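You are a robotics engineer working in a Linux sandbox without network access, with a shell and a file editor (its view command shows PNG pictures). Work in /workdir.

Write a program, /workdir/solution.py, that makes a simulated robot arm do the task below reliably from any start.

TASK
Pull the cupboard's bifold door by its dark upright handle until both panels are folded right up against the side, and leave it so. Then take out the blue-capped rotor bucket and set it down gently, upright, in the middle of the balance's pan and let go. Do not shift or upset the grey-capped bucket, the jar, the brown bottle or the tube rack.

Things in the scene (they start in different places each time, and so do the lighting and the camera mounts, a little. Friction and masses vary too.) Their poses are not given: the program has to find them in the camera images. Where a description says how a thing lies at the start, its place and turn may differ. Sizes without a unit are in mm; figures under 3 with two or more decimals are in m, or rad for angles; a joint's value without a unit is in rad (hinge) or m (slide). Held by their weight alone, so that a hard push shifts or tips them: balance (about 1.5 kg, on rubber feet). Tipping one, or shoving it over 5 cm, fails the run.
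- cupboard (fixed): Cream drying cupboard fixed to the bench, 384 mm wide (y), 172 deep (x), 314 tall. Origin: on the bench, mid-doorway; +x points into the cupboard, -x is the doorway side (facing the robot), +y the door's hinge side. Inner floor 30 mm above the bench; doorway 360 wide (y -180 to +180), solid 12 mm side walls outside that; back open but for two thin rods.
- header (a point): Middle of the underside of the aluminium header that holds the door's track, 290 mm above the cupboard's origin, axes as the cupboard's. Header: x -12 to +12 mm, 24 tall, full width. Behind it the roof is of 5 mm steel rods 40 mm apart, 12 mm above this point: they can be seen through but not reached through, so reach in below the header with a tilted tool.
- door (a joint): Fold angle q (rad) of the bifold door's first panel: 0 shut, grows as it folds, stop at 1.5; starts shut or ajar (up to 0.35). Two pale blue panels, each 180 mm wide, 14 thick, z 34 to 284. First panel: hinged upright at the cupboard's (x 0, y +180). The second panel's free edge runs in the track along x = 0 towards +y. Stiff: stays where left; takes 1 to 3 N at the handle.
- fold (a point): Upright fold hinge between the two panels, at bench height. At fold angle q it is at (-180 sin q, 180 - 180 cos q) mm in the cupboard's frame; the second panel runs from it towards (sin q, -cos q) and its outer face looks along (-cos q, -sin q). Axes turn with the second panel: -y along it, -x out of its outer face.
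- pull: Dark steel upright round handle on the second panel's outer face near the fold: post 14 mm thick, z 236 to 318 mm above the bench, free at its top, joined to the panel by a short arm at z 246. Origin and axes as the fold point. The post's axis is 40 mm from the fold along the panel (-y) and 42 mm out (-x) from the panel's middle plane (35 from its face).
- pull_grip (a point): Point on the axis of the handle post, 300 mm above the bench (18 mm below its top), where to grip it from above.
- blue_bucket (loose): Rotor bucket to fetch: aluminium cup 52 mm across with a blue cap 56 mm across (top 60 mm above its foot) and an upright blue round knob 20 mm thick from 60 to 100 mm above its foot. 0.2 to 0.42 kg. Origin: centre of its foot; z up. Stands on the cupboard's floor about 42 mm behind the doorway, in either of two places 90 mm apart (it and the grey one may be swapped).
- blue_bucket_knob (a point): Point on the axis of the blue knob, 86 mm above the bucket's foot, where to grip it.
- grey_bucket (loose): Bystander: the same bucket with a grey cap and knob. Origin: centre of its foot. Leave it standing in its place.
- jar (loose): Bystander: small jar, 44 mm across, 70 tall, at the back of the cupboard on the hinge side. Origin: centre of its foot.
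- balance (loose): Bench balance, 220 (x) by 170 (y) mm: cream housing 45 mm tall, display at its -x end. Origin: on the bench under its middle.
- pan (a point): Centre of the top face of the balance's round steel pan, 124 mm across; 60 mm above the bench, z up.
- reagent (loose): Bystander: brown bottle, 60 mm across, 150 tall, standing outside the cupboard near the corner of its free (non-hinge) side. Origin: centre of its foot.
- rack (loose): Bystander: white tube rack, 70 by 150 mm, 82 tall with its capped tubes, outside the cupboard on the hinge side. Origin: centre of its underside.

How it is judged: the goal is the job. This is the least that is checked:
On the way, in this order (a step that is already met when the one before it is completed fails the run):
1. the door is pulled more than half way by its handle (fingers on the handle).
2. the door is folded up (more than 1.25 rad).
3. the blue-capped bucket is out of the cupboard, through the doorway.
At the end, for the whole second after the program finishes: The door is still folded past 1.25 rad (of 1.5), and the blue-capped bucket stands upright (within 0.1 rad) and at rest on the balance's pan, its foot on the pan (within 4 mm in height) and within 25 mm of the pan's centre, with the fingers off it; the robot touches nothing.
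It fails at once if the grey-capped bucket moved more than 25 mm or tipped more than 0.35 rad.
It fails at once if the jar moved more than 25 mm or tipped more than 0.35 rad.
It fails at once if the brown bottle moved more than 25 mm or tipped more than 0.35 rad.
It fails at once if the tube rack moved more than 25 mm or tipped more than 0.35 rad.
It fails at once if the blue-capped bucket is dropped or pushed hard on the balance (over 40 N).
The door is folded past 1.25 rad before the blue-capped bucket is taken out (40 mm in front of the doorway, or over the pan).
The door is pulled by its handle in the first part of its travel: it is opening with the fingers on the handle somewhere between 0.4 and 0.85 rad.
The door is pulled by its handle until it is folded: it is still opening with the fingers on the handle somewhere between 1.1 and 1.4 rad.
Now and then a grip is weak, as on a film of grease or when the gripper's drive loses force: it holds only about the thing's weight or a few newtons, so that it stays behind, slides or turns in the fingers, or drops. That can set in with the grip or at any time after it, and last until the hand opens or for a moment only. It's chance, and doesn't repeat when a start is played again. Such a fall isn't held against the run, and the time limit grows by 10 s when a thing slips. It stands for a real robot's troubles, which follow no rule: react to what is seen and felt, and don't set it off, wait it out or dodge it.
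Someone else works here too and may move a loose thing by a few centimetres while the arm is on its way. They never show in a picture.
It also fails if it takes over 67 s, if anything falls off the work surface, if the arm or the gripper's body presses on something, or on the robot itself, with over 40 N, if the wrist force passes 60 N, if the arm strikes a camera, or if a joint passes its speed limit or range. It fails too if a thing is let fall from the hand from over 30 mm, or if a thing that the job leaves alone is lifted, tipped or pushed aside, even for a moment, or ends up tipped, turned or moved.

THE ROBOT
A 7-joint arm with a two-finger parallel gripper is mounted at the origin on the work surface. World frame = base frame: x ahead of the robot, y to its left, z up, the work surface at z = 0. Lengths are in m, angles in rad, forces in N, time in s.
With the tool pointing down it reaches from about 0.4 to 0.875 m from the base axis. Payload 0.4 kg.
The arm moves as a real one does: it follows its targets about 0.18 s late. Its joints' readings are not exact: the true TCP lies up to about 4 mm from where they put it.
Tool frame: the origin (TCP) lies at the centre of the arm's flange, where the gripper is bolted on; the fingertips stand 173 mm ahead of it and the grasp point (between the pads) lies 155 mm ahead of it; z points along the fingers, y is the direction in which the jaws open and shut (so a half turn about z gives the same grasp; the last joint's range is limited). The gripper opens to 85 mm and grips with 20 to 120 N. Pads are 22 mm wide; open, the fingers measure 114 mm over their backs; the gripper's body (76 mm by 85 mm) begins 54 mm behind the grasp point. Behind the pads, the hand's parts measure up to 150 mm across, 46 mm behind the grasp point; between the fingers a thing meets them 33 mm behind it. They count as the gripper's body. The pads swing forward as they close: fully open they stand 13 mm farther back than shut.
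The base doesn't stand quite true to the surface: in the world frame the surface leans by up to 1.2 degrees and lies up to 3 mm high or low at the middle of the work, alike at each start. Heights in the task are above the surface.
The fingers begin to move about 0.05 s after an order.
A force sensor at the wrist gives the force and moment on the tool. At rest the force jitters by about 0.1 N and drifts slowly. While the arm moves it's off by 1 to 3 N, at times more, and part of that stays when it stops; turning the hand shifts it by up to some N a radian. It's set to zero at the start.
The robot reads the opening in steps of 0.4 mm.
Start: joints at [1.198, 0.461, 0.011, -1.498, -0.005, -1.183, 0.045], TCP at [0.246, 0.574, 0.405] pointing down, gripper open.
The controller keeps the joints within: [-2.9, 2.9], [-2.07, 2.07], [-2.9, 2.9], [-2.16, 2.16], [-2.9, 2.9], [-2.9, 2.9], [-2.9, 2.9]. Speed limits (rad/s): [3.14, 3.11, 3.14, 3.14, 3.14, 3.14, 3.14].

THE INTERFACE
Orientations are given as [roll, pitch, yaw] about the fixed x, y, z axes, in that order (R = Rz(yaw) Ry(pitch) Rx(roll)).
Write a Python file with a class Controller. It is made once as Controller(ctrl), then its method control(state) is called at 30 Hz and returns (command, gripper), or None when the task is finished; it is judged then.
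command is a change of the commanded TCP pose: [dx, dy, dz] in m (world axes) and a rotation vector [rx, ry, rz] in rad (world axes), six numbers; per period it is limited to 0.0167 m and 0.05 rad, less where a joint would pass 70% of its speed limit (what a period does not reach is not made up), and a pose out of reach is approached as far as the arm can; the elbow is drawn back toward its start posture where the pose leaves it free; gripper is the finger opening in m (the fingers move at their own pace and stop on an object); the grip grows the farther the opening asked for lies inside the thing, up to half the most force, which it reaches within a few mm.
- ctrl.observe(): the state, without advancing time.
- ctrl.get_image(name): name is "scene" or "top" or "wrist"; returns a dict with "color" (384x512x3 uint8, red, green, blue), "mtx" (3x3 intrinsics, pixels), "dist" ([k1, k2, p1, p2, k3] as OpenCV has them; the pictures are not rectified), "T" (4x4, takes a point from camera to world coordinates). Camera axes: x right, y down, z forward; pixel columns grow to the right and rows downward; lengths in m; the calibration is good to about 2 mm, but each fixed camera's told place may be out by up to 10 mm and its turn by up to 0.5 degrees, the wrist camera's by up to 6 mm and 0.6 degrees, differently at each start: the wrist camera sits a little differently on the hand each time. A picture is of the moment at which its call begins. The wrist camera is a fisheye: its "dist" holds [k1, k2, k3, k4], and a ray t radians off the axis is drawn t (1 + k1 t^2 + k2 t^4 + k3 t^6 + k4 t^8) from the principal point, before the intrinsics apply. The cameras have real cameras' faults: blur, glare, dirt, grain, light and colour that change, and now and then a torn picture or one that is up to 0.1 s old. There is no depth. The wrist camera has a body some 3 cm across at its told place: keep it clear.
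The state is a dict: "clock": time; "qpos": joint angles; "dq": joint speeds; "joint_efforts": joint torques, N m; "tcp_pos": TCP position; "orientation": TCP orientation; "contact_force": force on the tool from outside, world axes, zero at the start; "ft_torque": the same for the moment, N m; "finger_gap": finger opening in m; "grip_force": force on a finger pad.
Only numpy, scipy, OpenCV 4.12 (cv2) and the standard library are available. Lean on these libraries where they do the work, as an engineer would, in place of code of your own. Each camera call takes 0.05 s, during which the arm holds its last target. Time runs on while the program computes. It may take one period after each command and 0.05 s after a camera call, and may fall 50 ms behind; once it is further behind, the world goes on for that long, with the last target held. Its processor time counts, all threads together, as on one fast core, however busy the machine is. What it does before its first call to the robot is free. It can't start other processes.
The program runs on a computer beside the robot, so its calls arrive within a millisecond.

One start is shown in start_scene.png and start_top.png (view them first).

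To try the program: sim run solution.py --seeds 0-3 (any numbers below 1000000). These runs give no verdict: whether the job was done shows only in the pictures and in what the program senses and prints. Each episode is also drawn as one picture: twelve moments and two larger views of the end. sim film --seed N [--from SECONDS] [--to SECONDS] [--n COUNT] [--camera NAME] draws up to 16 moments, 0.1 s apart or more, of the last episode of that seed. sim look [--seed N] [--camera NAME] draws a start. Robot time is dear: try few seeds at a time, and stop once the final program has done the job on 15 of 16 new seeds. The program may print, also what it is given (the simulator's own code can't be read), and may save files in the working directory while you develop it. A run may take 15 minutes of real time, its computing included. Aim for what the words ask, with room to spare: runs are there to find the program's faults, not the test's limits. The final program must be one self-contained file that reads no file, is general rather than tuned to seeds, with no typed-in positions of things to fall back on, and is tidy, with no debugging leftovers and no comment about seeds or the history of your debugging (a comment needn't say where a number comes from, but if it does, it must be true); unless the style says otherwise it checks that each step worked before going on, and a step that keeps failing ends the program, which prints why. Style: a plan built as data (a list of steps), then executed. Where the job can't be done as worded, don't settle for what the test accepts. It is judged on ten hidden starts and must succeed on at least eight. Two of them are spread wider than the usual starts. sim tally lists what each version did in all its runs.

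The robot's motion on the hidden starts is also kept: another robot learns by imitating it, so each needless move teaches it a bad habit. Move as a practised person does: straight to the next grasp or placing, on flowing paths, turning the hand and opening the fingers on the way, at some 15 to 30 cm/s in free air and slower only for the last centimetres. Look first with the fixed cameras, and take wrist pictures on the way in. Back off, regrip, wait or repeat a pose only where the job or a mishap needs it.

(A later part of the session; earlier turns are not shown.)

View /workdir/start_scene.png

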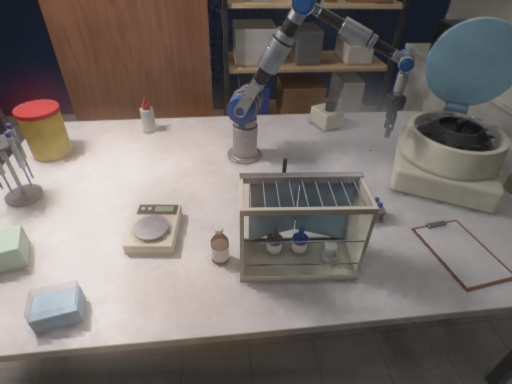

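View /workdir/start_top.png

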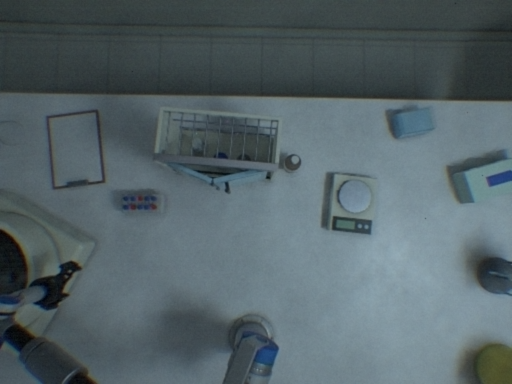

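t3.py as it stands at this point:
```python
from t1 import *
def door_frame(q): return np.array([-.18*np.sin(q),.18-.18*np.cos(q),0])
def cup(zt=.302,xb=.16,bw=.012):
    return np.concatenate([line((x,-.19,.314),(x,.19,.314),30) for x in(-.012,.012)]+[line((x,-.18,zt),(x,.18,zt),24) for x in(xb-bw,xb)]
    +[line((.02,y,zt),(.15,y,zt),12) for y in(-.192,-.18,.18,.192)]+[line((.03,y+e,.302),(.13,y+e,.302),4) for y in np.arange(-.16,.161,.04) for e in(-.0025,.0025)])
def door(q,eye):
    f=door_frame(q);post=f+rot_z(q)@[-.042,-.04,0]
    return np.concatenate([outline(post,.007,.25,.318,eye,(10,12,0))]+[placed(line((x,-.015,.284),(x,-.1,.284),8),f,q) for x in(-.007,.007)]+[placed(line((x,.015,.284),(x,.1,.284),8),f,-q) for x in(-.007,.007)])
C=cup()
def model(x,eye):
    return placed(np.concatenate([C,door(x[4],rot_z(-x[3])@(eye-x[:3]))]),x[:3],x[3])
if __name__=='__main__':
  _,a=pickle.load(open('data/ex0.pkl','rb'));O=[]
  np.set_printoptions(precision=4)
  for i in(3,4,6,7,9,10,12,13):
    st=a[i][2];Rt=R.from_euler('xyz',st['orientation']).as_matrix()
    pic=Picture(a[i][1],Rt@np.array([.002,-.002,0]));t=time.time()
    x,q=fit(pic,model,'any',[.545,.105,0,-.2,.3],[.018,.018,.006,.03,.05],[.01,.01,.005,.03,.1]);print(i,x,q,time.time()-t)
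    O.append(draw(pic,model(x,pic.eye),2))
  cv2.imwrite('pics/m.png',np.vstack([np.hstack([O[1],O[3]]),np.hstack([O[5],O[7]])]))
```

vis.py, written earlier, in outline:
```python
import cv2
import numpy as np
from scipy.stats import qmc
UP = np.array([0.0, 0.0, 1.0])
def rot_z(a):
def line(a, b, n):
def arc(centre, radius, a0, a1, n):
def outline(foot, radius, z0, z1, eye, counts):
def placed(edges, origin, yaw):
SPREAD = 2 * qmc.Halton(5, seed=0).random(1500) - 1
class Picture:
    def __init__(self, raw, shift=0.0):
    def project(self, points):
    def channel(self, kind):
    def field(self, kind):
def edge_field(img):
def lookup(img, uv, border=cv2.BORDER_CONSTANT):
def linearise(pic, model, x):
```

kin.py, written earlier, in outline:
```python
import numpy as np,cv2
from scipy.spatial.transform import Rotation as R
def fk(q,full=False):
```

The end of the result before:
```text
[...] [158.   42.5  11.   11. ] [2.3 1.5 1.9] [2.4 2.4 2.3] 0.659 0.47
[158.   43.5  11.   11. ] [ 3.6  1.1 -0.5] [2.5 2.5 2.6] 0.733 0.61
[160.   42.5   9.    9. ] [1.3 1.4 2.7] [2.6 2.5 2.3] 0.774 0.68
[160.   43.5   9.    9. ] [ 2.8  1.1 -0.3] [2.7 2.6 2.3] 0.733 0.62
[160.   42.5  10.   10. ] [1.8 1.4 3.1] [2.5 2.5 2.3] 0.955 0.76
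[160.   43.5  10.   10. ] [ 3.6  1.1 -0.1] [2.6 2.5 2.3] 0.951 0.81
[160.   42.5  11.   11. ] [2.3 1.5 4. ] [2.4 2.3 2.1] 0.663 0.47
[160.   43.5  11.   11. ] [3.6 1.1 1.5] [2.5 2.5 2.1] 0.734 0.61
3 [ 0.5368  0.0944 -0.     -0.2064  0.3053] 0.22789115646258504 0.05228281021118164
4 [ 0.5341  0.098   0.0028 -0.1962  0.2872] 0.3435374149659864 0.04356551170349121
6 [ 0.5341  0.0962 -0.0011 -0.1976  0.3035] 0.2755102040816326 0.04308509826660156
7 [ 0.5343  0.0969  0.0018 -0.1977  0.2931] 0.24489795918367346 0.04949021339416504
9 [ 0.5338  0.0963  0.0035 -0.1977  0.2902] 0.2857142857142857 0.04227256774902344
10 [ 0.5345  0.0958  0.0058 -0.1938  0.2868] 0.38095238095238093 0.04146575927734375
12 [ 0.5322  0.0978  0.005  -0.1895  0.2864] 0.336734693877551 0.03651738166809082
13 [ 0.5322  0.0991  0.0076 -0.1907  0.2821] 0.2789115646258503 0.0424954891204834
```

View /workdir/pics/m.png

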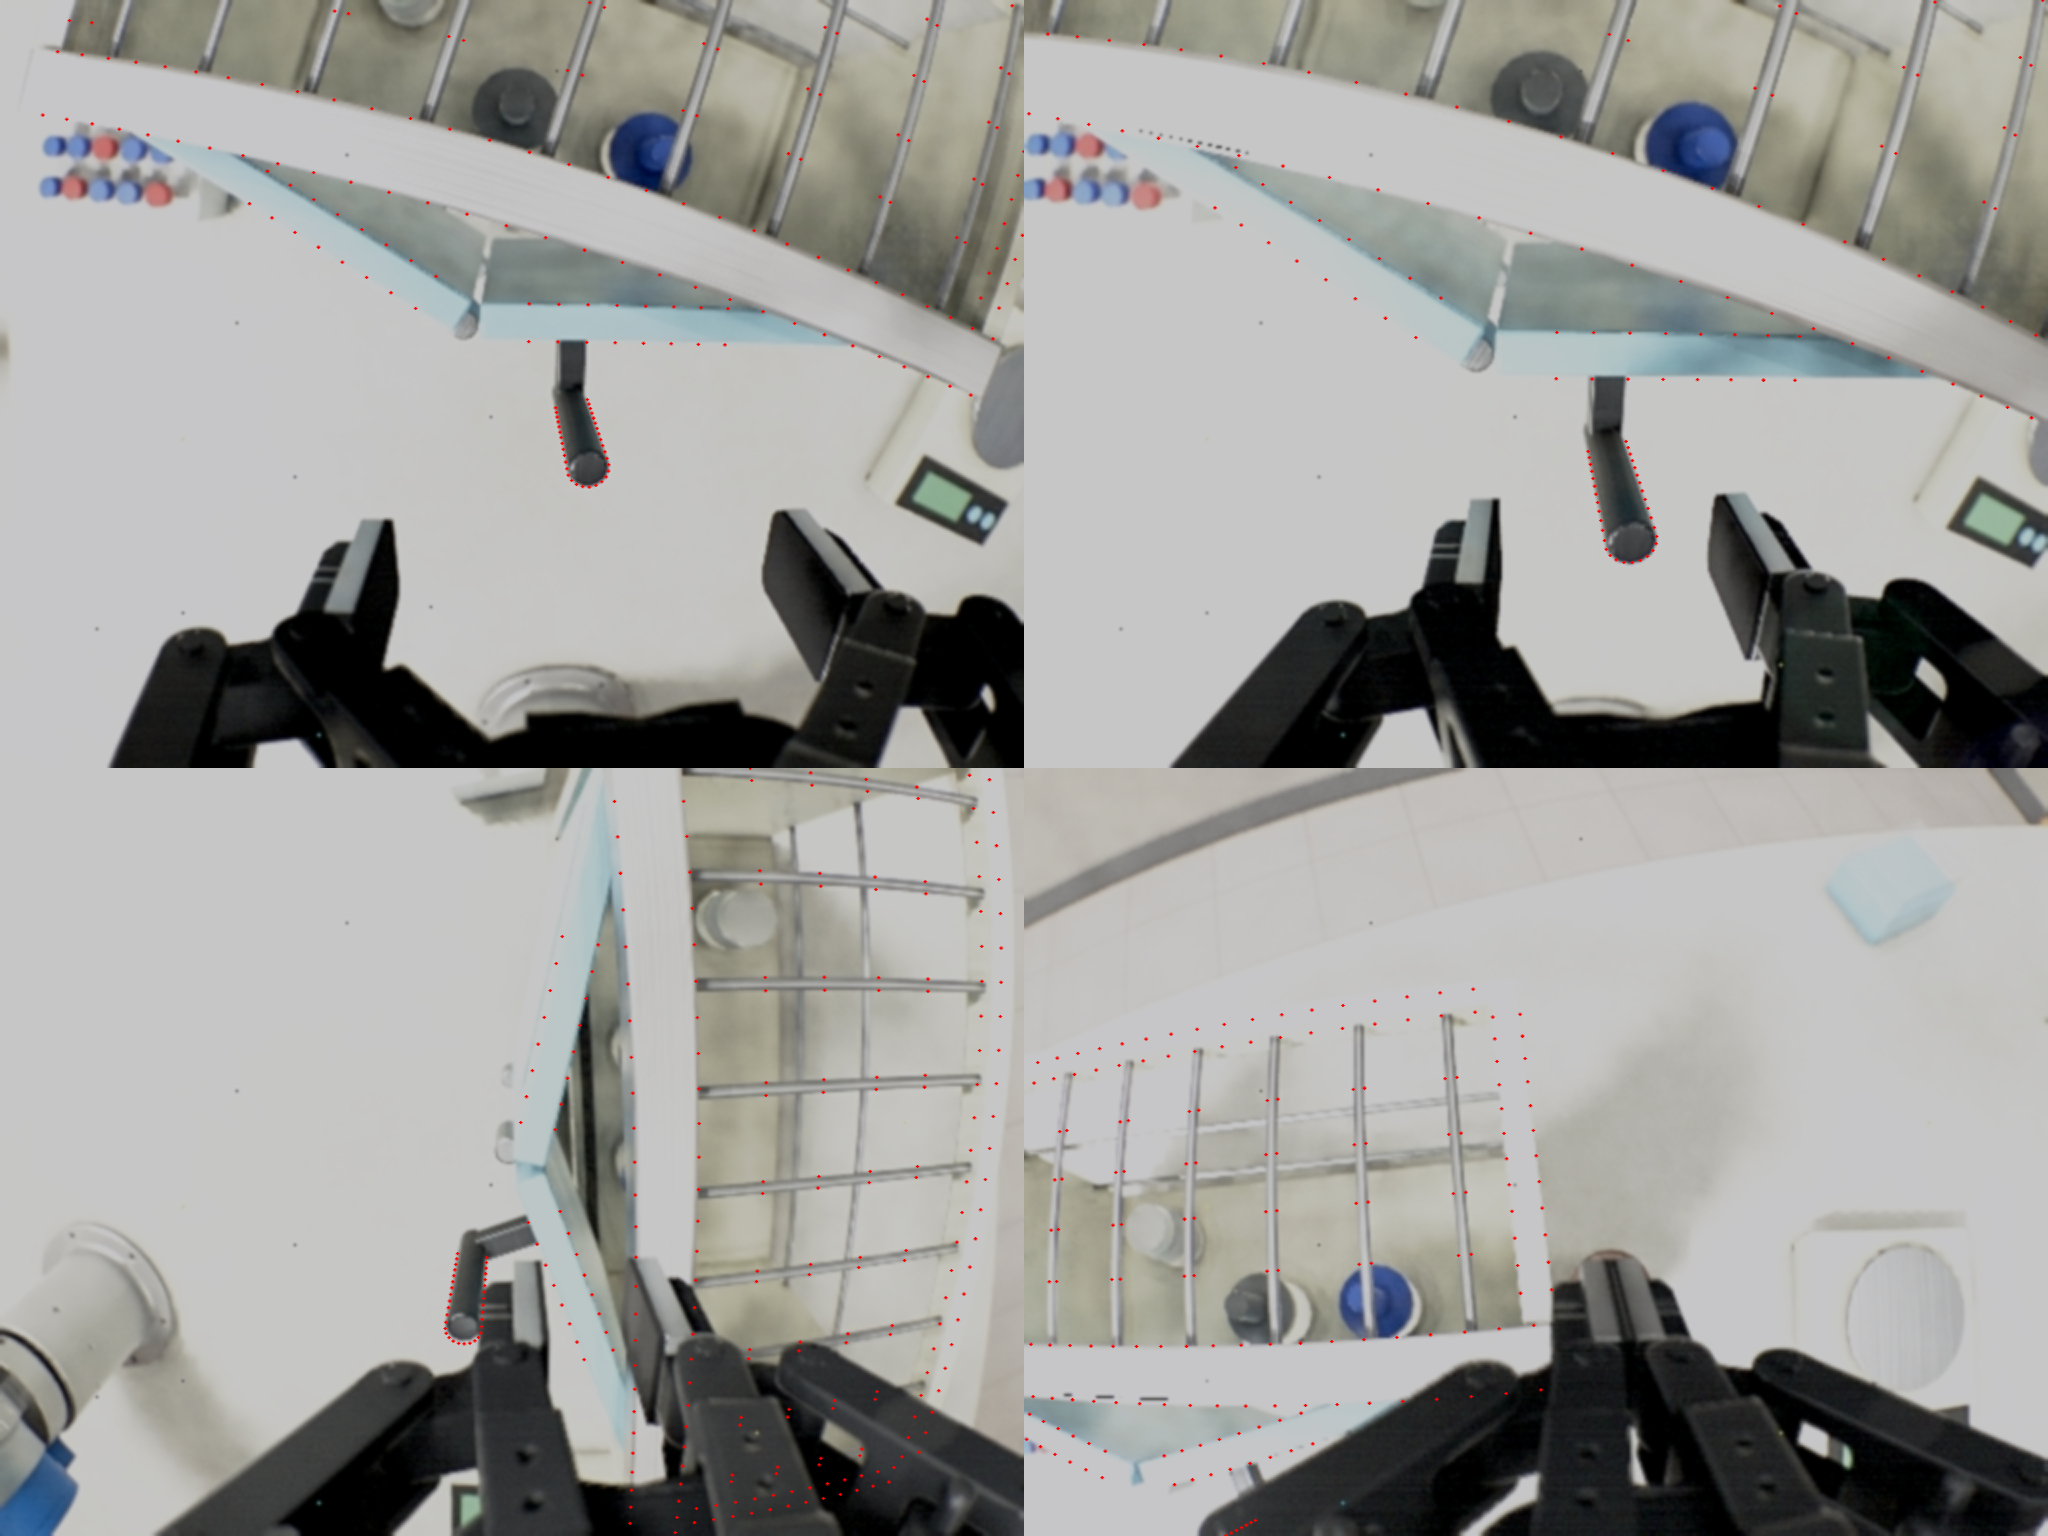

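```bash
cd /workdir; cat > t4.py <<'E'
from t3 import *
res=pickle.load(open('coarse.pkl','rb'))
np.set_printoptions(precision=4)
def rect(pic,o,yaw,z,xr,yr,s):
    X,Y=np.meshgrid(np.arange(*xr,s),np.arange(*yr,s),indexing='ij')
    return lookup(pic.channel('any'),pic.project(np.stack([X,Y,0*X+z],-1)@rot_z(yaw).T+o))[:,:,::-1]
B=np.concatenate([arc(np.array([0,0,.06]),.062,0,2*np.pi,60)]+[line((x,-.08,.045),(x,.08,.045),12) for x in(-.135,.085)]+[line((-.13,y,.045),(.08,y,.045),12) for y in(-.085,.085)]+[line((x,-.07,.046),(x,.07,.046),12) for x in(-.128,-.082)])
A={};out={}
for k in SE:
    d=load(k);c,b=res[k];row=[]
    for n in('top','scene'):
        pic=Picture(d[n])
        x,q=fit(pic,lambda x,e:placed(C,[x[0],x[1],0],x[2]),'any',c[1:4],[.02,.02,.04],[.02,.02,.05])
        y,r=fit(pic,lambda x,e:placed(B,[x[0],x[1],0],x[2]),'any',b[1:4],[.025,.02,.08],[.02,.02,.05])
        A.setdefault(n,[]).append(rect(pic,[x[0],x[1],0],x[2],.302,(-.1,.25),(-.25,.25),.0005))
        A.setdefault(n+'b',[]).append(rect(pic,[y[0],y[1],0],y[2],.045,(-.2,.15),(-.25,.25),.0005))
        row+=[x,y];out[k,n]=(x,y)
        if n=='scene':print(k,row[0],row[2]-row[0],round(q,2),'|',row[1],row[3]-row[1],round(r,2))
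pickle.dump(out,open('fine.pkl','wb'))
M={n:np.ascontiguousarray(np.clip(np.mean(a,0)*220,0,255).astype(np.uint8)) for n,a in A.items()}
cv2.imwrite('pics/m.png',np.vstack([np.hstack([M['top'],M['scene']]),np.hstack([M['topb'],M['sceneb']])]))
E
python3 t4.py
```

View /workdir/pics/m.png

```text
0 [ 0.5422  0.0997 -0.1935] [-0.0303  0.0094  0.0209] 0.61 | [ 0.4187 -0.3817 -0.3286] [-0.0241 -0.0023  0.0133] 0.6
1 [0.636  0.194  0.1815] [ 0.0142 -0.0116  0.0041] 0.62 | [ 0.4386 -0.4746 -0.2251] [ 0.0177 -0.0142 -0.0003] 0.67
10 [ 0.56   -0.048  -0.1441] [0.0031 0.009  0.0135] 0.58 | [ 0.3671 -0.3787  0.1533] [ 0.008   0.0064 -0.0188] 0.61
11 [ 0.4766  0.1647 -0.184 ] [ 0.0023 -0.0097  0.0021] 0.61 | [ 0.408  -0.329  -0.2589] [ 0.0018 -0.011   0.0011] 0.67
12 [ 0.6584  0.0029 -0.1313] [ 0.0121 -0.0053  0.0044] 0.72 | [ 0.3707 -0.349   0.2018] [ 0.0145 -0.0065  0.0019] 0.7
13 [ 0.5401  0.1693 -0.0934] [-0.0088 -0.0034 -0.0025] 0.66 | [ 0.4078 -0.2482  0.1021] [-0.0079 -0.002   0.0002] 0.69
14 [0.5966 0.128  0.1437] [-0.0136 -0.0072  0.0084] 0.46 | [ 0.5929 -0.3146  0.1745] [ 0.001  -0.0001  0.0121] 0.6
15 [ 0.5262  0.0453 -0.1804] [ 0.003  -0.0045  0.0102] 0.64 | [ 0.4016 -0.3879  0.1793] [0.0056 0.0032 0.0097] 0.63
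16 [ 0.5073  0.1027 -0.0639] [0.0178 0.0133 0.012 ] 0.65 | [ 0.4979 -0.5165 -0.2188] [0.0191 0.0239 0.0045] 0.73
17 [ 0.6438 -0.0205 -0.0526] [ 0.0145 -0.0068  0.0092] 0.57 | [ 0.4669 -0.3745 -0.1043] [ 0.0175 -0.0131  0.014 ] 0.65
18 [ 0.5832  0.1856 -0.1702] [ 0.0095 -0.0006  0.0057] 0.68 | [ 0.5201 -0.2669  0.0255] [ 0.0101  0.0006 -0.006 ] 0.72
19 [ 0.5348  0.1964 -0.1714] [-0.0192  0.0002  0.0106] 0.61 | [ 0.5418 -0.3505 -0.3612] [-0.0217 -0.0097  0.0102] 0.64
20 [0.5393 0.087  0.014 ] [ 0.0046  0.0052 -0.0126] 0.63 | [ 0.5112 -0.3389 -0.0043] [0.0056 0.008  0.0117] 0.72
21 [ 0.6137  0.0133 -0.1648] [-0.0271 -0.007   0.0069] 0.5 | [ 0.5559 -0.4205  0.0163] [-0.0103 -0.011   0.0057] 0.67
22 [0.508  0.0845 0.0565] [-0.0006  0.0123 -0.0113] 0.52 | [ 0.5171 -0.368  -0.2957] [-0.0067  0.0074 -0.0002] 0.55
23 [ 0.5632 -0.0045 -0.1617] [0.0019 0.0098 0.0246] 0.52 | [ 0.4571 -0.4509 -0.0025] [0.0008 0.0141 0.0221] 0.67
24 [0.5473 0.1639 0.0043] [ 0.0119 -0.0094 -0.0004] 0.64 | [ 0.5167 -0.4495 -0.1195] [ 0.0065 -0.0134 -0.0045] 0.64
25 [ 0.624   0.0821 -0.0498] [ 0.0103  0.0004 -0.0065] 0.72 | [ 0.3517 -0.28   -0.3129] [ 0.0068  0.0039 -0.0116] 0.65
```

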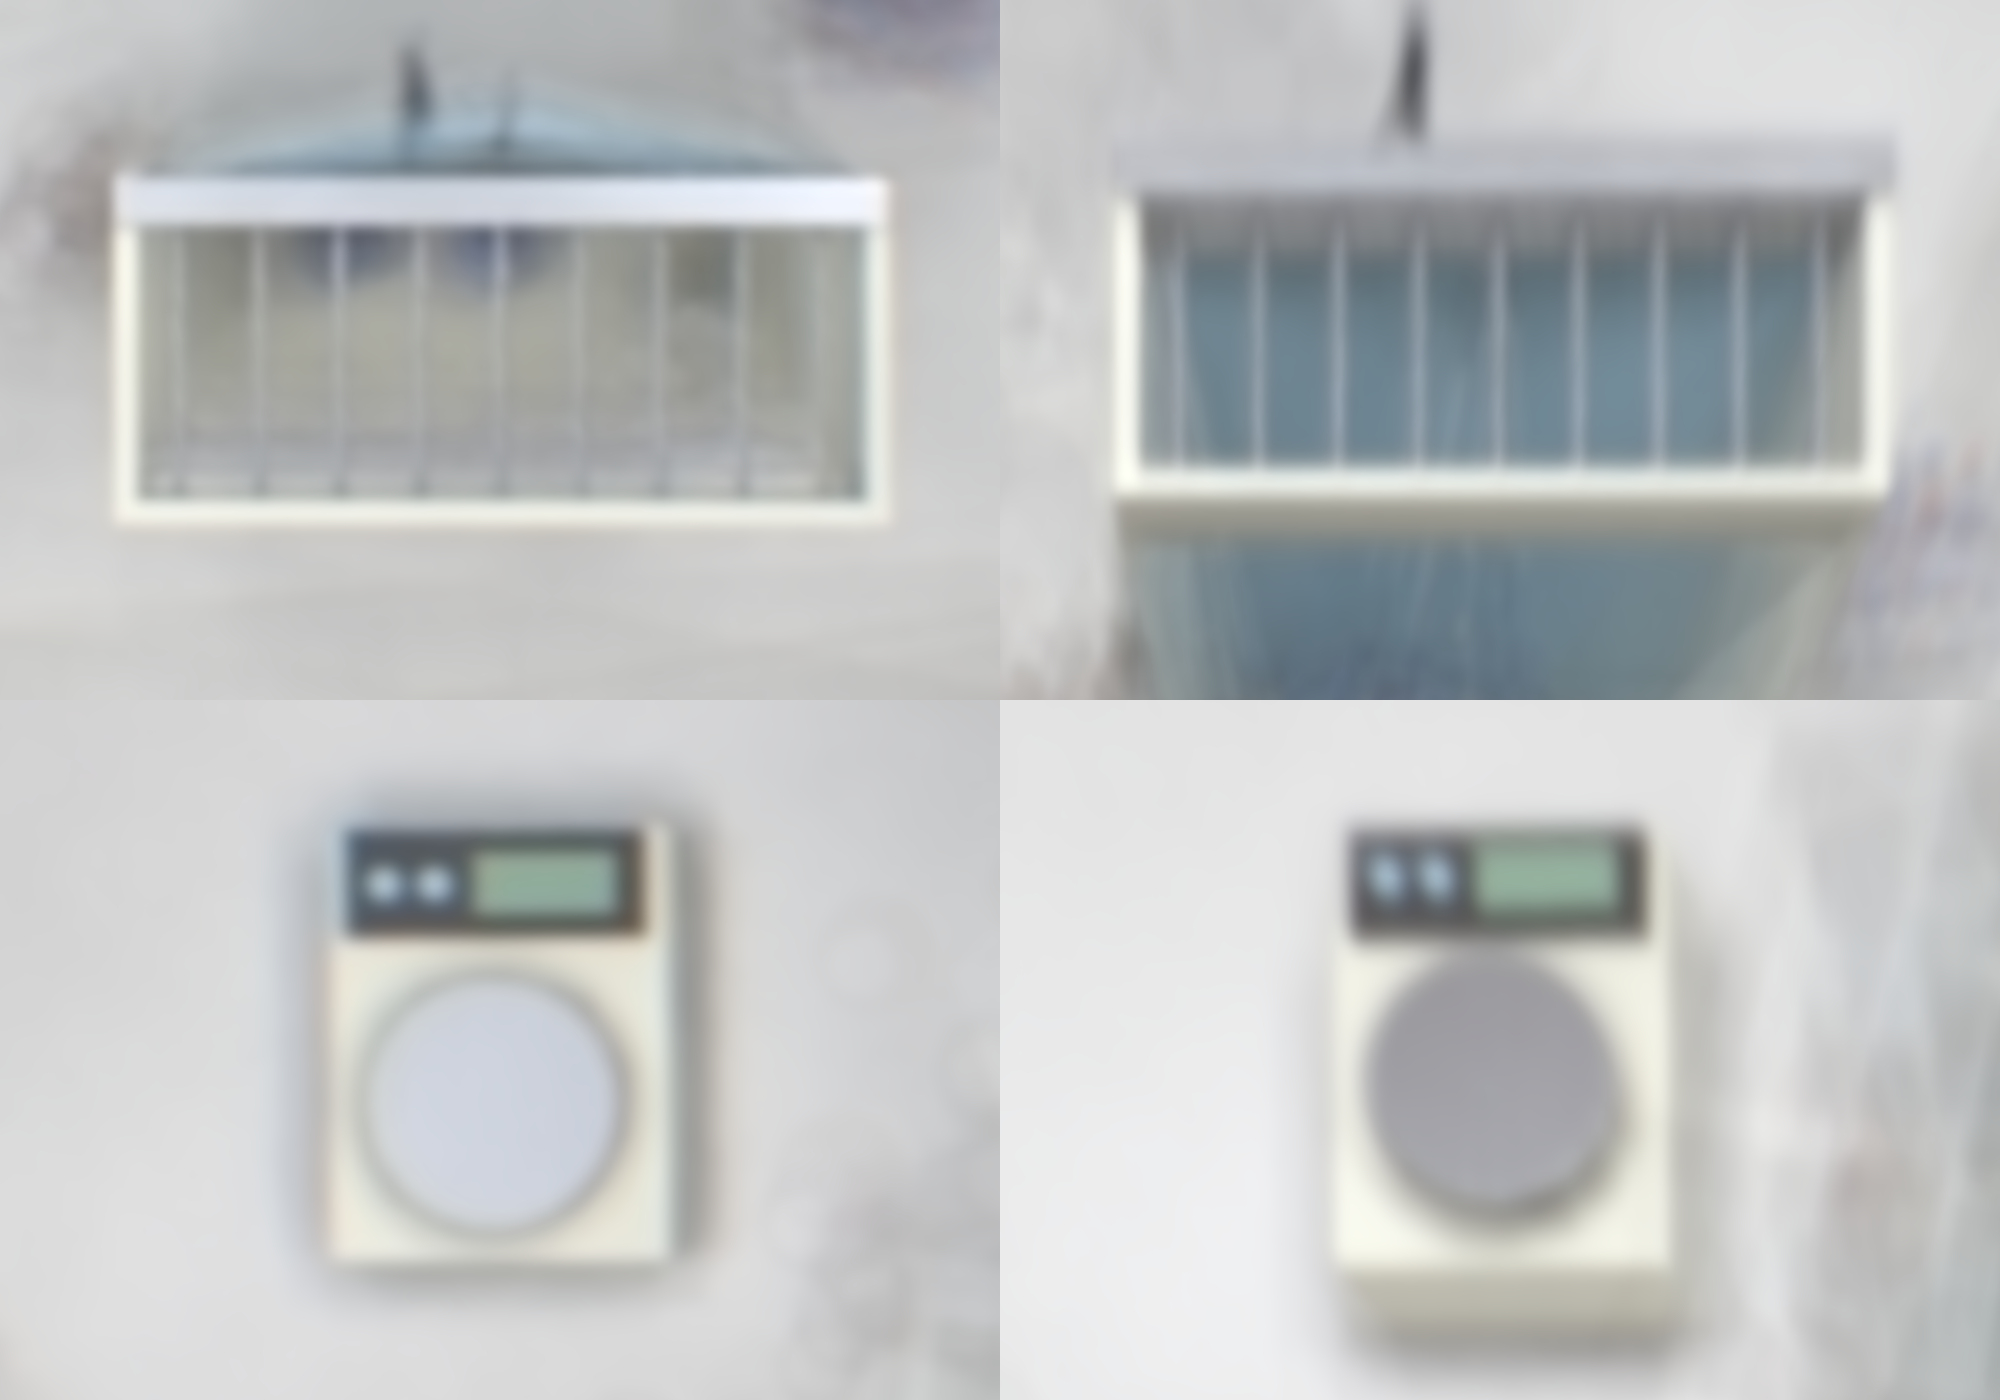

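```bash
cd /workdir; cat > plan.py <<'E'
import numpy as np
from scipy.interpolate import BSpline
from scipy.optimize import least_squares
from vis import rot_z, UP

# ---------------------------------------------------------------- geometry
# A hand pose is (x, y, z, yaw, pitch) of the grasp point. At pitch 0 the fingers point down;
# a positive pitch leans the tool with its camera underneath, away from the header.

GRASP = 0.155                            # flange to grasp point
WRIST = GRASP + 0.125                    # wrist centre to grasp point
SHOULDER = np.array([0.0, 0.0, 0.273])
FOLDED = 1.485                           # just short of the door's stop
POST_GRIP, KNOB_GRIP, FLOOR, PAN = 0.302, 0.085, 0.030, 0.060


def tool_axes(pose):
    cy, sy, cp, sp = np.cos(pose[..., 3]), np.sin(pose[..., 3]), np.cos(pose[..., 4]), np.sin(pose[..., 4])
    rows = [[cy * cp, sy, -cy * sp], [sy * cp, -cy, -sy * sp], [-sp, 0 * sp, -cp]]
    return np.moveaxis(np.array(rows), (0, 1), (-2, -1))


def behind(pose, distance):
    """The pose drawn back along its own tool axis."""
    out = np.array(pose, float)
    out[..., :3] -= distance * tool_axes(out)[..., 2]
    return out


def shifted(pose, offset):
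    return pose + np.r_[offset, 0.0, 0.0]


def fold_point(q):
    return np.array([-0.18 * np.sin(q), 0.18 - 0.18 * np.cos(q), 0.0])


def post_point(q):
    return fold_point(q) + rot_z(q) @ [-0.042, -0.040, 0.0]


# Balls (x, y, z, radius) that cover the hand, in tool axes from the grasp point.
HAND = np.array([[0, s * y, z, r] for s in (-1, 1)
                 for y, z, r in ((0.030, 0.004, 0.014), (0.034, -0.020, 0.018), (0.050, -0.050, 0.021))]
                + [[0, 0, z, 0.044] for z in (-0.085, -0.120, -0.150)]
                + [[0, 0, -0.200, 0.036], [0, 0, -WRIST, 0.070], [0.076, -0.015, -0.125, 0.026]])
# Balls that cover the bucket, in world axes from its foot.
LOAD = np.array([[0.016 * x, 0.016 * y, 0.012, 0.012] for x, y in ((1, 0), (0, 1), (-1, 0), (0, -1))]
                + [[0, 0, 0.040, 0.030]])


class Scene:
    """What is known of the bench. Poses are (x, y, z, yaw); the balance's is under its pan's centre."""

    def __init__(self):
        self.cupboard = self.door = self.balance = self.bucket = self.bottle = None

    def world(self, local):
        return self.cupboard[:3] + rot_z(self.cupboard[3]) @ local

    def local(self, point):
        return (point[:3] - self.cupboard[:3]) @ rot_z(self.cupboard[3])

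    def handle_pose(self, q):
        """Jaws nearly along the panel, turned a little towards the hand's next heading."""
        return np.r_[self.world(post_point(q) + POST_GRIP * UP), self.cupboard[3] + q - 0.3, 0.0]

    def obstacles(self):
        """Rows of centre, yaw, half sizes, rounding in plan, and the room to leave."""
        q, yaw, fold = self.door, self.cupboard[3], fold_point(self.door)
        fixed = [((0, 0, 0.302), 0, (0.012, 0.192, 0.012), 0, 0.016),
                 ((0.080, 0, 0.307), 0, (0.080, 0.192, 0.007), 0, 0.016),
                 ((0.074, 0, 0.017), 0, (0.086, 0.192, 0.017), 0, 0.016),
                 ((0.074, -0.186, 0.157), 0, (0.086, 0.006, 0.157), 0, 0.020),
                 ((0.074, 0.186, 0.157), 0, (0.086, 0.006, 0.157), 0, 0.020),
                 (fold + rot_z(-q) @ [0, 0.09, 0.159], -q, (0.007, 0.095, 0.125), 0, 0.030),
                 (fold + rot_z(q) @ [0, -0.09, 0.159], q, (0.007, 0.095, 0.125), 0, 0.030),
                 (post_point(q) + 0.277 * UP, 0, (0, 0, 0.041), 0.007, 0.030)]
        rows = [[*self.world(np.array(c)), yaw + a, *half, r, room] for c, a, half, r, room in fixed]
        pan, turn = self.balance[:3], self.balance[3]
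        rows += [[*(pan + rot_z(turn) @ [-0.027, 0, 0.024]), turn, 0.110, 0.085, 0.024, 0, 0.025],
                 [*(pan + 0.03 * UP), 0, 0, 0, 0.030, 0.062, 0.025],
                 [*(self.bottle + 0.075 * UP), 0, 0, 0, 0.075, 0.030, 0.045],
                 [0, 0, 0.18, 0, 0, 0, 0.18, 0.140, 0.030],
                 [0, 0, -1, 0, 2, 2, 1, 0, 0.035]]
        return np.array(rows)


def clearance(poses, obstacles, hang=None):
    """Gaps (poses, balls, obstacles) of the hand and, if its foot hangs below it, of the bucket."""
    centres = poses[:, None, :3] + HAND[:, :3] @ tool_axes(poses).transpose(0, 2, 1)
    radii = HAND[:, 3]
    if hang is not None:
        centres = np.concatenate([centres, poses[:, None, :3] + LOAD[:, :3] - hang * UP], 1)
        radii = np.r_[radii, LOAD[:, 3]]
    ox, oy, oz, yaw, hx, hy, hz, rounding, _ = obstacles.T
    x, y, z = (centres[..., i, None] - o for i, o in enumerate((ox, oy, oz)))

    def corner(a, b):
        return np.sqrt(np.maximum(a, 0) ** 2 + np.maximum(b, 0) ** 2) + np.minimum(np.maximum(a, b), 0)

    c, s = np.cos(yaw), np.sin(yaw)
    plan = corner(np.abs(c * x + s * y) - hx, np.abs(c * y - s * x) - hy) - rounding
    return corner(plan, np.abs(z) - hz) - radii[:, None]


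def cramp(poses):
    """How far the wrist is inside the distance from the shoulder that the elbow folds to easily."""
    return np.maximum(0.385 - np.linalg.norm(behind(poses, WRIST)[:, :3] - SHOULDER, axis=1), 0)


# ---------------------------------------------------------------- paths

def spline_basis(controls, samples):
    degree = min(3, controls - 1)
    knots = np.r_[[0] * degree, np.linspace(0, 1, controls - degree + 1), [1] * degree]
    return BSpline.design_matrix(np.linspace(0, 1, samples), knots, degree).toarray()


def curve(points):
    return spline_basis(len(points), 160) @ np.array(points)


def plan_path(points, free, obstacles, hang=None):
    """A spline whose free control values are moved to keep it short, smooth, clear and in reach."""
    points, free = np.array(points), np.array(free, bool)
    basis = spline_basis(len(points), 30)
    first = basis @ points
    ends = clearance(first[[0, -1]], obstacles, hang)
    away = np.linalg.norm(first[:, None, :3] - first[[0, -1], :3], axis=2)
    room = np.minimum(obstacles[:, -1], (ends + 0.4 * away[..., None, None]).min(1))
    eye = np.eye(len(points))
    shape = np.kron(np.vstack([np.diff(eye, 1, 0), np.diff(eye, 2, 0)]), np.diag([1, 1, 1.3, 0.08, 0.15]))

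    def filled(x):
        out = points.copy()
        out[free] = x
        return out

    def trouble(poses):
        gaps = clearance(poses.reshape(-1, 5), obstacles, hang).reshape(-1, *room.shape)
        short = np.maximum(room - gaps, 0).max(2)
        return np.dstack([12 * short, 3 * cramp(poses.reshape(-1, 5)).reshape(len(short), -1)])

    def residuals(x):
        return np.r_[shape @ filled(x).ravel(), trouble(basis @ filled(x)).ravel()]

    def jacobian(x):
        t = trouble(basis @ filled(x) + 1e-4 * np.eye(6, 5, -1)[:, None])
        d = np.einsum("dsk,sc->skcd", (t[1:] - t[0]) / 1e-4, basis).reshape(-1, points.size)
        return np.vstack([shape, d])[:, free.ravel()]

    scale = np.broadcast_to([0.03, 0.03, 0.03, 0.3, 0.2], points.shape)[free]
    return curve(filled(least_squares(residuals, points[free], jacobian, x_scale=scale, max_nfev=20, ftol=3e-3).x))


FIXED, FREE, LEVEL, TURNING = [0] * 5, [1] * 5, [1, 1, 1, 1, 0], [0, 0, 0, 1, 0]


def between(a, b, n):
    return list(np.linspace(a, b, n + 2)[1:-1])


def path_to_handle(scene, start):
    goal = scene.handle_pose(scene.door)
    over = [shifted(goal, h * UP) for h in (0.105, 0.06)]
    middle = between(start, over[0], 2)
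    return plan_path([start, *middle, *over, goal], [FIXED, FREE, FREE, FIXED, FIXED, FIXED], scene.obstacles())


def knob_pose(scene, yaw):
    """The least tilted grip near the given yaw that leaves room to go in and to lift."""
    turn, pitch = (a.ravel() for a in np.meshgrid(np.arange(-0.7, 0.71, 0.07), np.arange(0.56, 1.0, 0.03)))
    poses = np.c_[np.tile(scene.bucket + KNOB_GRIP * UP, (len(turn), 1)), yaw + turn, pitch]
    cost = (0.012 * turn) ** 2 + (0.03 * (pitch - 0.5)) ** 2
    obstacles = scene.obstacles()
    for back in (0.0, 0.05):
        trial = behind(shifted(poses, 0.008 * UP), back)
        short = np.maximum(np.minimum(obstacles[:, -1], 0.02) - clearance(trial, obstacles), 0).max(1)
        cost += 4 * (short ** 2).sum(1) + (0.3 * cramp(trial)) ** 2
    return poses[np.argmin(cost)]


def path_to_knob(scene, lead, goal):
    """From the fixed first control points, round to the front and in along the tool's axis."""
    way_in = [behind(goal, 0.09), behind(goal, 0.045)]
    middle = between(lead[-1], way_in[0], 3)
    return plan_path([*lead, *middle, *way_in, goal],
                     [FIXED] * len(lead) + [FREE] * 3 + [[1, 1, 1, 1, 0], FIXED, FIXED], scene.obstacles())


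def path_to_pan(scene, start, hang):
    """Lift, draw straight out of the doorway, pass in front of the bottle and come down on the pan."""
    out = -rot_z(scene.cupboard[3])[:, 0]
    depth, across, _ = scene.local(start)
    points, free = [start, shifted(start, 0.016 * UP)], [FIXED, FIXED]
    if depth > -0.04 and abs(across) < 0.19:
        points += [shifted(start, (depth + x) * out + z * UP) for x, z in ((0.005, 0.034), (0.05, 0.05))]
        free += [TURNING, [0, 0, 1, 1, 0]]
    goal = np.r_[scene.balance[:3] + (PAN + hang) * UP, start[3:]]
    middle = between(points[-1], shifted(goal, 0.04 * UP), 3)
    for p in middle:
        if np.linalg.norm(p[:2] - scene.bottle[:2]) < 0.15:
            p[:3] += max(0.10 - (p[:3] - scene.bottle) @ out, 0) * out
    points += [*middle, shifted(goal, 0.04 * UP), shifted(goal, 0.02 * UP), goal]
    free += [LEVEL] * 3 + [TURNING] * 3
    return plan_path(points, free, scene.obstacles(), hang)
E
cat > ksim.py <<'E'
import sys,time,pickle,cv2
from plan import *
import kin
np.set_printoptions(precision=2,suppress=True,linewidth=200)
def flange(s): return behind(s,GRASP)[...,:3]
def run(path,q,log):
    ds=np.maximum(np.linalg.norm(np.diff(path[:,:3],axis=0),axis=1),.19*np.linalg.norm(np.diff(path[:,3:],axis=0),axis=1))
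    S=np.r_[0,np.cumsum(ds)];s=0;v=0;prev=path[0];err=0;n=0
    while s<S[-1]:
        v=min(.27,v+.7/30,.03+2*(S[-1]-s));s=min(S[-1],s+v/30)
        p=np.array([np.interp(s,S,path[:,j]) for j in range(5)])
        f,Rm,_=kin.fk(q);R0=tool_axes(prev);R1=tool_axes(p)
        c=np.r_[flange(p)-flange(prev)+.08*(flange(prev)-f),cv2.Rodrigues(R1@R0.T)[0].ravel()+.08*cv2.Rodrigues(R0@Rm.T)[0].ravel()]
        q=kin.step(q,c,W=np.array([0,0,.019,.06,.03,.09,0])*WS,lam=.012);prev=p
        f,Rm,O,Rs=kin.fk(q,True);e=np.linalg.norm(f+Rm[:,2]*GRASP-p[:3]);err=max(err,e);n+=1
        log.append((q,p,e,O))
    return q,err,e,n/30
WS=float(sys.argv[2]) if len(sys.argv)>2 else 1
rng=np.random.default_rng(1)
F=pickle.load(open('fine.pkl','rb'));L=[(F[k][0],F[k][1]) for k in F if k[1]=='top']
L+=[(np.array(a),np.array(b)) for a,b in[((.47,.05,0),(.35,-.3,0)),((.49,-.05,.2),(.5,-.45,0)),((.70,.2,-.3),(.6,-.5,0)),((.70,-.05,.3),(.33,-.3,0)),((.46,.2,.25),(.6,-.3,0)),((.48,-.05,-.25),(.35,-.45,0))]]
for i,(c,b) in enumerate(L):
  if len(sys.argv)>1 and sys.argv[1]!='all' and i!=int(sys.argv[1]): continue
  for slot in(-.005,-.095):
    sc=Scene();sc.cupboard=np.r_[c[:2],0,c[2]];sc.door=rng.uniform(0,.35);sc.balance=np.r_[b[:2],0,b[2]];sc.bucket=sc.world(np.array([.042,slot,.03]));sc.bottle=sc.world(np.array([-.025,-.245,0]))
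    q=kin.Q0.copy();f,Rm,_=kin.fk(q);s=np.r_[f+Rm[:,2]*GRASP,1.166,0];log=[];out=[];T=[]
    t=time.time();p=path_to_handle(sc,s);T.append(time.time()-t);q,*e=run(p,q,log)
    p=np.array([sc.handle_pose(a) for a in np.linspace(sc.door,FOLDED,60)]);q,*e=run(p,q,log);sc.door=FOLDED;s=p[-1]
    t=time.time();g=knob_pose(sc,c[2]-np.pi);p=path_to_knob(sc,[s,shifted(s,.05*UP)],g);T.append(time.time()-t);n0=len(log);q,*e1=run(p,q,log);qg=q;ob=sc.obstacles()
    c1=clearance(p[25:],ob).min((0,1))
    t=time.time();p2=path_to_pan(sc,g,KNOB_GRIP);T.append(time.time()-t);q,*e2=run(p2,q,log)
    c2=clearance(p2[20:-40],ob,KNOB_GRIP).min((0,1))
    # forearm against the obstacles
    import plan;H=plan.HAND;plan.HAND=np.array([[0,0,0,.05]])
    fa=min(clearance(np.c_[np.linspace(O[4],O[5],8),np.zeros((8,2))],ob[:11]).min() for _,_,_,O in log[n0::3]);plan.HAND=H
    print('%2d'%i,c,'az%.2f p%.2f'%(g[3]+np.pi-c[2],g[4]),'in: e%.0f/%.0f t%.1f cl%.0f@%d'%(e1[0]*1e3,e1[1]*1e3,e1[2],c1.min()*1e3,c1.argmin()),qg[[2,4,5,6]],'out: e%.0f/%.0f t%.1f cl%.0f@%d b%.0f z%.0f az%.2f'%(e2[0]*1e3,e2[1]*1e3,e2[2],c2.min()*1e3,c2.argmin(),c2[10]*1e3,(p2[:,2].max()-.085)*1e3,p2[-1,3]+np.pi),q[[2,4,5,6]],'fa%.0f'%(fa*1e3),(np.array(T)*1e3).astype(int))
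    if len(sys.argv)>1 and sys.argv[1]!='all':
        for q,p,e,O in log[n0::5]: print(q,sc.local(p),p[3:],'%.1f'%(e*1e3),'%.3f'%np.linalg.norm(behind(p,WRIST)[:3]-SHOULDER))
E
OMP_NUM_THREADS=1 python3 ksim.py
```

```text
 0 [ 0.54  0.1  -0.19] az0.00 p0.68 in: e1/0 t4.1 cl15@0 [-0.7   0.87 -0.04  2.9 ] out: e16/0 t3.3 cl19@3 b43 z195 az-0.96 [-1.13  1.63 -0.43  2.13] fa64 [ 8 38 34]
 0 [ 0.54  0.1  -0.19] az-0.21 p0.68 in: e8/0 t4.3 cl16@0 [-0.81  0.97 -0.07  2.9 ] out: e19/0 t3.1 cl19@3 b43 z196 az-0.29 [-0.9   1.61 -0.82  1.29] fa70 [ 7 25 42]
 1 [0.64 0.19 0.18] az0.00 p0.68 in: e0/0 t4.1 cl15@0 [-0.37  0.84 -0.11  2.55] out: e6/0 t3.8 cl25@2 b67 z101 az0.24 [-0.15  0.97 -0.96  1.2 ] fa69 [ 7 37  9]
 1 [0.64 0.19 0.18] az-0.21 p0.68 in: e0/0 t4.2 cl16@0 [-0.5   0.84 -0.13  2.69] out: e8/0 t3.5 cl25@2 b44 z101 az-0.03 [-0.24  1.11 -0.79  1.31] fa70 [ 7 29 15]
 2 [ 0.56 -0.05 -0.14] az0.00 p0.68 in: e0/0 t4.1 cl15@0 [0.02 1.06 0.06 2.13] out: e29/0 t2.7 cl25@2 b44 z101 az0.36 [-0.21  0.98 -1.    0.99] fa69 [ 7 40 39]
 2 [ 0.56 -0.05 -0.14] az-0.21 p0.68 in: e0/0 t4.2 cl16@0 [-0.19  0.95  0.04  2.37] out: e44/1 t2.4 cl19@3 b45 z104 az0.46 [-0.17  0.92 -1.04  0.96] fa70 [ 7 32 34]
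 3 [ 0.48  0.16 -0.18] az-0.07 p0.68 in: e51/2 t4.3 cl15@0 [-1.06  1.22 -0.23  2.9 ] out: e108/0 t3.9 cl19@3 b44 z193 az-0.29 [-1.27  1.82 -1.1   1.3 ] fa-34 [ 7 29 49]
 3 [ 0.48  0.16 -0.18] az-0.42 p0.71 in: e263/172 t4.5 cl15@0 [ 0.5   1.89 -2.05  2.9 ] out: e166/34 t3.8 cl16@0 b44 z196 az0.30 [ 1.73  1.76 -1.54  0.93] fa-55 [ 7 20 47]
 4 [ 0.66  0.   -0.13] az0.00 p0.68 in: e0/0 t4.1 cl15@0 [-0.4   0.86 -0.11  2.56] out: e3/0 t2.9 cl25@2 b73 z101 az-0.17 [-0.38  1.33 -0.64  1.19] fa69 [ 6 34 17]
 4 [ 0.66  0.   -0.13] az-0.21 p0.68 in: e0/0 t4.2 cl16@0 [-0.52  0.83 -0.12  2.73] out: e12/0 t2.6 cl25@3 b49 z101 az-0.05 [-0.35  1.26 -0.72  1.14] fa70 [ 7 26 15]
 5 [ 0.54  0.17 -0.09] az0.00 p0.68 in: e1/0 t4.1 cl15@0 [-0.75  0.91 -0.08  2.9 ] out: e33/0 t3.2 cl16@0 b43 z192 az0.90 [-0.22  0.85 -1.15  0.81] fa69 [ 7 36 49]
 5 [ 0.54  0.17 -0.09] az-0.21 p0.68 in: e0/0 t4.2 cl15@0 [-0.87  1.03 -0.12  2.9 ] out: e36/2 t2.9 cl18@3 b44 z207 az0.70 [-0.44  1.04 -1.11  0.84] fa70 [ 7 24 38]
 6 [0.6  0.13 0.14] az0.00 p0.68 in: e0/0 t4.1 cl15@0 [-0.21  0.98 -0.03  2.29] out: e10/0 t3.0 cl25@2 b44 z101 az0.59 [-0.08  0.91 -0.96  1.25] fa69 [ 7 38 32]
 6 [0.6  0.13 0.14] az-0.21 p0.68 in: e0/0 t4.2 cl16@0 [-0.36  0.95 -0.05  2.44] out: e20/0 t2.7 cl22@3 b44 z101 az0.43 [-0.13  0.99 -0.85  1.32] fa70 [ 9 36 16]
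 7 [ 0.53  0.05 -0.18] az0.00 p0.68 in: e1/0 t4.1 cl15@0 [-0.5   0.68  0.06  2.9 ] out: e23/0 t3.2 cl20@3 b43 z195 az-1.00 [-1.18  1.67 -0.47  2.12] fa56 [ 7 34 23]
 7 [ 0.53  0.05 -0.18] az-0.28 p0.68 in: e18/0 t4.5 cl14@0 [-0.72  0.88 -0.01  2.9 ] out: e26/0 t2.9 cl19@0 b44 z195 az-0.71 [-1.14  1.79 -0.67  1.65] fa67 [ 6 25 34]
 8 [ 0.51  0.1  -0.06] az-0.14 p0.68 in: e11/1 t4.3 cl15@0 [-0.75  0.91 -0.03  2.9 ] out: e33/0 t3.8 cl18@0 b43 z194 az-0.90 [-0.88  1.38 -0.44  2.24] fa46 [ 6 39 54]
 8 [ 0.51  0.1  -0.06] az-0.28 p0.68 in: e54/1 t4.6 cl14@0 [-0.69  0.85  0.02  2.9 ] out: e37/0 t3.5 cl15@0 b43 z196 az-0.87 [-0.86  1.39 -0.45  2.19] fa66 [10 26 23]
 9 [ 0.64 -0.02 -0.05] az0.00 p0.68 in: e0/0 t4.1 cl15@0 [-0.25  1.04 -0.11  2.2 ] out: e0/0 t2.7 cl25@2 b45 z101 az-0.05 [-0.26  1.22 -0.64  1.32] fa69 [ 7 33 13]
 9 [ 0.64 -0.02 -0.05] az-0.21 p0.68 in: e0/0 t4.2 cl16@0 [-0.37  0.95 -0.11  2.42] out: e0/0 t2.4 cl25@2 b45 z101 az-0.26 [-0.18  1.26 -0.44  1.46] fa70 [ 8 35 17]
10 [ 0.58  0.19 -0.17] az0.00 p0.68 in: e0/0 t4.1 cl15@0 [-0.95  1.11 -0.27  2.9 ] out: e0/0 t3.2 cl20@3 b42 z196 az-0.48 [-0.92  1.65 -0.43  1.76] fa69 [ 6 34 26]
10 [ 0.58  0.19 -0.17] az-0.21 p0.68 in: e3/0 t4.2 cl16@0 [-1.11  1.27 -0.37  2.9 ] out: e419/87 t2.9 cl26@2 b44 z108 az-2.24 [-2.14  1.71 -1.27  2.9 ] fa63 [ 6 25 30]
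11 [ 0.53  0.2  -0.17] az0.00 p0.68 in: e6/0 t4.1 cl15@0 [-1.    1.16 -0.26  2.9 ] out: e46/0 t3.7 cl13@3 b43 z197 az0.80 [-0.24  0.91 -1.21  1.03] fa69 [ 7 34 33]
11 [ 0.53  0.2  -0.17] az-0.21 p0.68 in: e11/1 t4.2 cl16@0 [-1.15  1.31 -0.35  2.9 ] out: e146/146 t3.3 cl20@3 b43 z196 az-1.47 [-1.72  1.72 -1.18  2.9 ] fa-25 [ 7 36 26]
12 [0.54 0.09 0.01] az0.00 p0.68 in: e0/0 t4.1 cl15@0 [-0.23  0.8   0.07  2.56] out: e6/0 t3.2 cl20@3 b44 z203 az-0.54 [-0.64  1.47 -0.32  1.78] fa59 [ 7 37 40]
12 [0.54 0.09 0.01] az-0.21 p0.68 in: e0/0 t4.3 cl15@0 [-0.39  0.65  0.07  2.83] out: e4/0 t2.8 cl26@0 b44 z195 az-0.69 [-0.64  1.3  -0.19  2.13] fa70 [ 6 25 30]
13 [ 0.61  0.01 -0.16] az0.00 p0.68 in: e0/0 t4.1 cl15@0 [-0.42  0.85 -0.05  2.62] out: e39/0 t3.1 cl25@2 b43 z101 az0.60 [ 0.04  0.77 -1.06  1.25] fa69 [ 7 33 31]
13 [ 0.61  0.01 -0.16] az-0.21 p0.68 in: e0/0 t4.2 cl16@0 [-0.54  0.82 -0.06  2.77] out: e7/0 t2.9 cl26@2 b44 z107 az-1.15 [-1.37  1.45 -0.7   2.9 ] fa68 [ 7 26 32]
14 [0.51 0.08 0.06] az-0.07 p0.65 in: e4/0 t4.2 cl14@0 [-0.38  0.72  0.04  2.72] out: e25/0 t3.2 cl19@0 b42 z196 az-0.74 [-0.88  1.36 -0.37  2.21] fa49 [ 6 29 30]
14 [0.51 0.08 0.06] az-0.28 p0.68 in: e35/1 t4.6 cl13@0 [-0.43  0.61  0.09  2.9 ] out: e27/0 t3.0 cl15@0 b44 z194 az-0.84 [-1.02  1.48 -0.4   2.27] fa67 [ 6 26 21]
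15 [ 0.56 -0.   -0.16] az0.00 p0.68 in: e0/0 t4.1 cl15@0 [-0.27  0.87  0.04  2.51] out: e46/0 t3.2 cl26@2 b43 z104 az-0.11 [-0.24  1.16 -0.69  1.37] fa69 [ 7 33 42]
15 [ 0.56 -0.   -0.16] az-0.21 p0.68 in: e0/0 t4.2 cl16@0 [-0.41  0.9   0.03  2.59] out: e0/0 t2.9 cl28@0 b44 z195 az-0.67 [-0.33  1.24 -0.24  1.87] fa70 [ 7 35 24]
16 [0.55 0.16 0.  ] az0.00 p0.68 in: e0/0 t4.1 cl15@0 [-0.55  0.72 -0.    2.9 ] out: e2/0 t3.7 cl19@3 b43 z194 az0.13 [-0.18  1.04 -0.82  1.36] fa69 [ 6 39 29]
16 [0.55 0.16 0.  ] az-0.21 p0.68 in: e0/0 t4.2 cl16@0 [-0.67  0.83 -0.03  2.9 ] out: e0/0 t3.5 cl23@3 b43 z195 az-0.39 [-0.39  1.27 -0.48  1.66] fa70 [ 7 44 28]
17 [ 0.62  0.08 -0.05] az0.00 p0.68 in: e0/0 t4.1 cl15@0 [-0.43  0.85 -0.07  2.62] out: e29/0 t2.9 cl25@2 b75 z101 az0.68 [-0.25  0.9  -1.1   0.81] fa69 [ 6 36 26]
17 [ 0.62  0.08 -0.05] az-0.21 p0.68 in: e0/0 t4.2 cl16@0 [-0.55  0.83 -0.08  2.77] out: e47/1 t2.6 cl21@3 b46 z101 az0.53 [-0.29  0.98 -1.02  0.87] fa70 [ 7 26 22]
18 [0.47 0.05 0.  ] az0.70 p0.77 in: e0/0 t3.6 cl15@0 [-0.42  1.59 -0.77  0.86] out: e0/0 t2.6 cl15@0 b44 z103 az0.92 [-0.17  0.81 -1.28  0.67] fa45 [ 7 35 17]
18 [0.47 0.05 0.  ] az-0.63 p0.74 in: e234/175 t4.9 cl12@0 [ 0.07  2.2  -2.54  2.9 ] out: e172/77 t3.3 cl11@0 b44 z199 az0.60 [ 1.73  1.52 -1.56  0.69] fa-54 [ 6 30 30]
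19 [ 0.49 -0.05  0.2 ] az0.21 p0.68 in: e0/0 t4.0 cl15@0 [-0.31  1.48 -0.55  1.12] out: e0/0 t2.8 cl25@2 b44 z101 az0.87 [ 0.12  0.6  -1.28  1.07] fa70 [ 7 32 24]
19 [ 0.49 -0.05  0.2 ] az-0.21 p0.68 in: e0/0 t4.2 cl16@0 [-0.39  1.67 -0.38  1.26] out: e0/0 t2.5 cl20@3 b44 z101 az0.47 [-0.08  0.87 -1.05  1.19] fa70 [ 9 31 18]
20 [ 0.7  0.2 -0.3] az0.00 p0.68 in: e23/23 t4.1 cl15@0 [-1.57  1.71 -0.9   2.9 ] out: e78/0 t4.1 cl25@2 b41 z101 az-0.79 [-0.92  1.34 -0.52  2.36] fa77 [ 7 36 12]
20 [ 0.7  0.2 -0.3] az-0.21 p0.68 in: e32/24 t4.2 cl16@0 [-1.64  1.77 -0.98  2.9 ] out: e91/0 t3.8 cl25@2 b42 z101 az-0.79 [-0.92  1.34 -0.53  2.36] fa92 [ 6 25 14]
21 [ 0.7  -0.05  0.3 ] az0.00 p0.68 in: e0/0 t4.1 cl15@0 [-0.11  1.08 -0.39  1.77] out: e0/0 t2.8 cl25@2 b142 z101 az0.30 [-0.35  1.08 -0.94  0.92] fa64 [ 6 34  6]
21 [ 0.7  -0.05  0.3 ] az-0.21 p0.68 in: e0/0 t4.2 cl16@0 [-0.14  0.96 -0.34  2.01] out: e0/0 t2.7 cl25@2 b64 z100 az0.22 [-0.33  1.11 -0.89  0.95] fa70 [ 9 27 17]
22 [0.46 0.2  0.25] az-0.07 p0.65 in: e10/0 t4.3 cl13@0 [-0.48  0.64  0.04  2.88] out: e34/0 t3.5 cl16@0 b43 z195 az-0.41 [-0.81  1.41 -0.48  1.97] fa48 [ 7 36 22]
22 [0.46 0.2  0.25] az-0.56 p0.74 in: e259/158 t4.7 cl13@0 [ 0.38  2.12 -2.2   2.9 ] out: e148/0 t3.2 cl14@0 b43 z192 az-0.95 [ 1.28  1.92 -1.24  2.84] fa-57 [ 6 22 19]
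23 [ 0.48 -0.05 -0.25] az-0.21 p0.65 in: e70/4 t4.4 cl11@0 [-0.69  0.81 -0.01  2.9 ] out: e47/0 t3.2 cl14@0 b43 z193 az-1.47 [-1.35  1.39 -0.6   2.89] fa22 [ 7 32 37]
23 [ 0.48 -0.05 -0.25] az-0.63 p0.74 in: e240/149 t4.8 cl12@0 [ 0.3   2.02 -2.28  2.9 ] out: e173/42 t2.9 cl15@0 b44 z164 az-1.38 [ 1.    1.94 -1.58  2.87] fa-56 [ 6 25 42]
```

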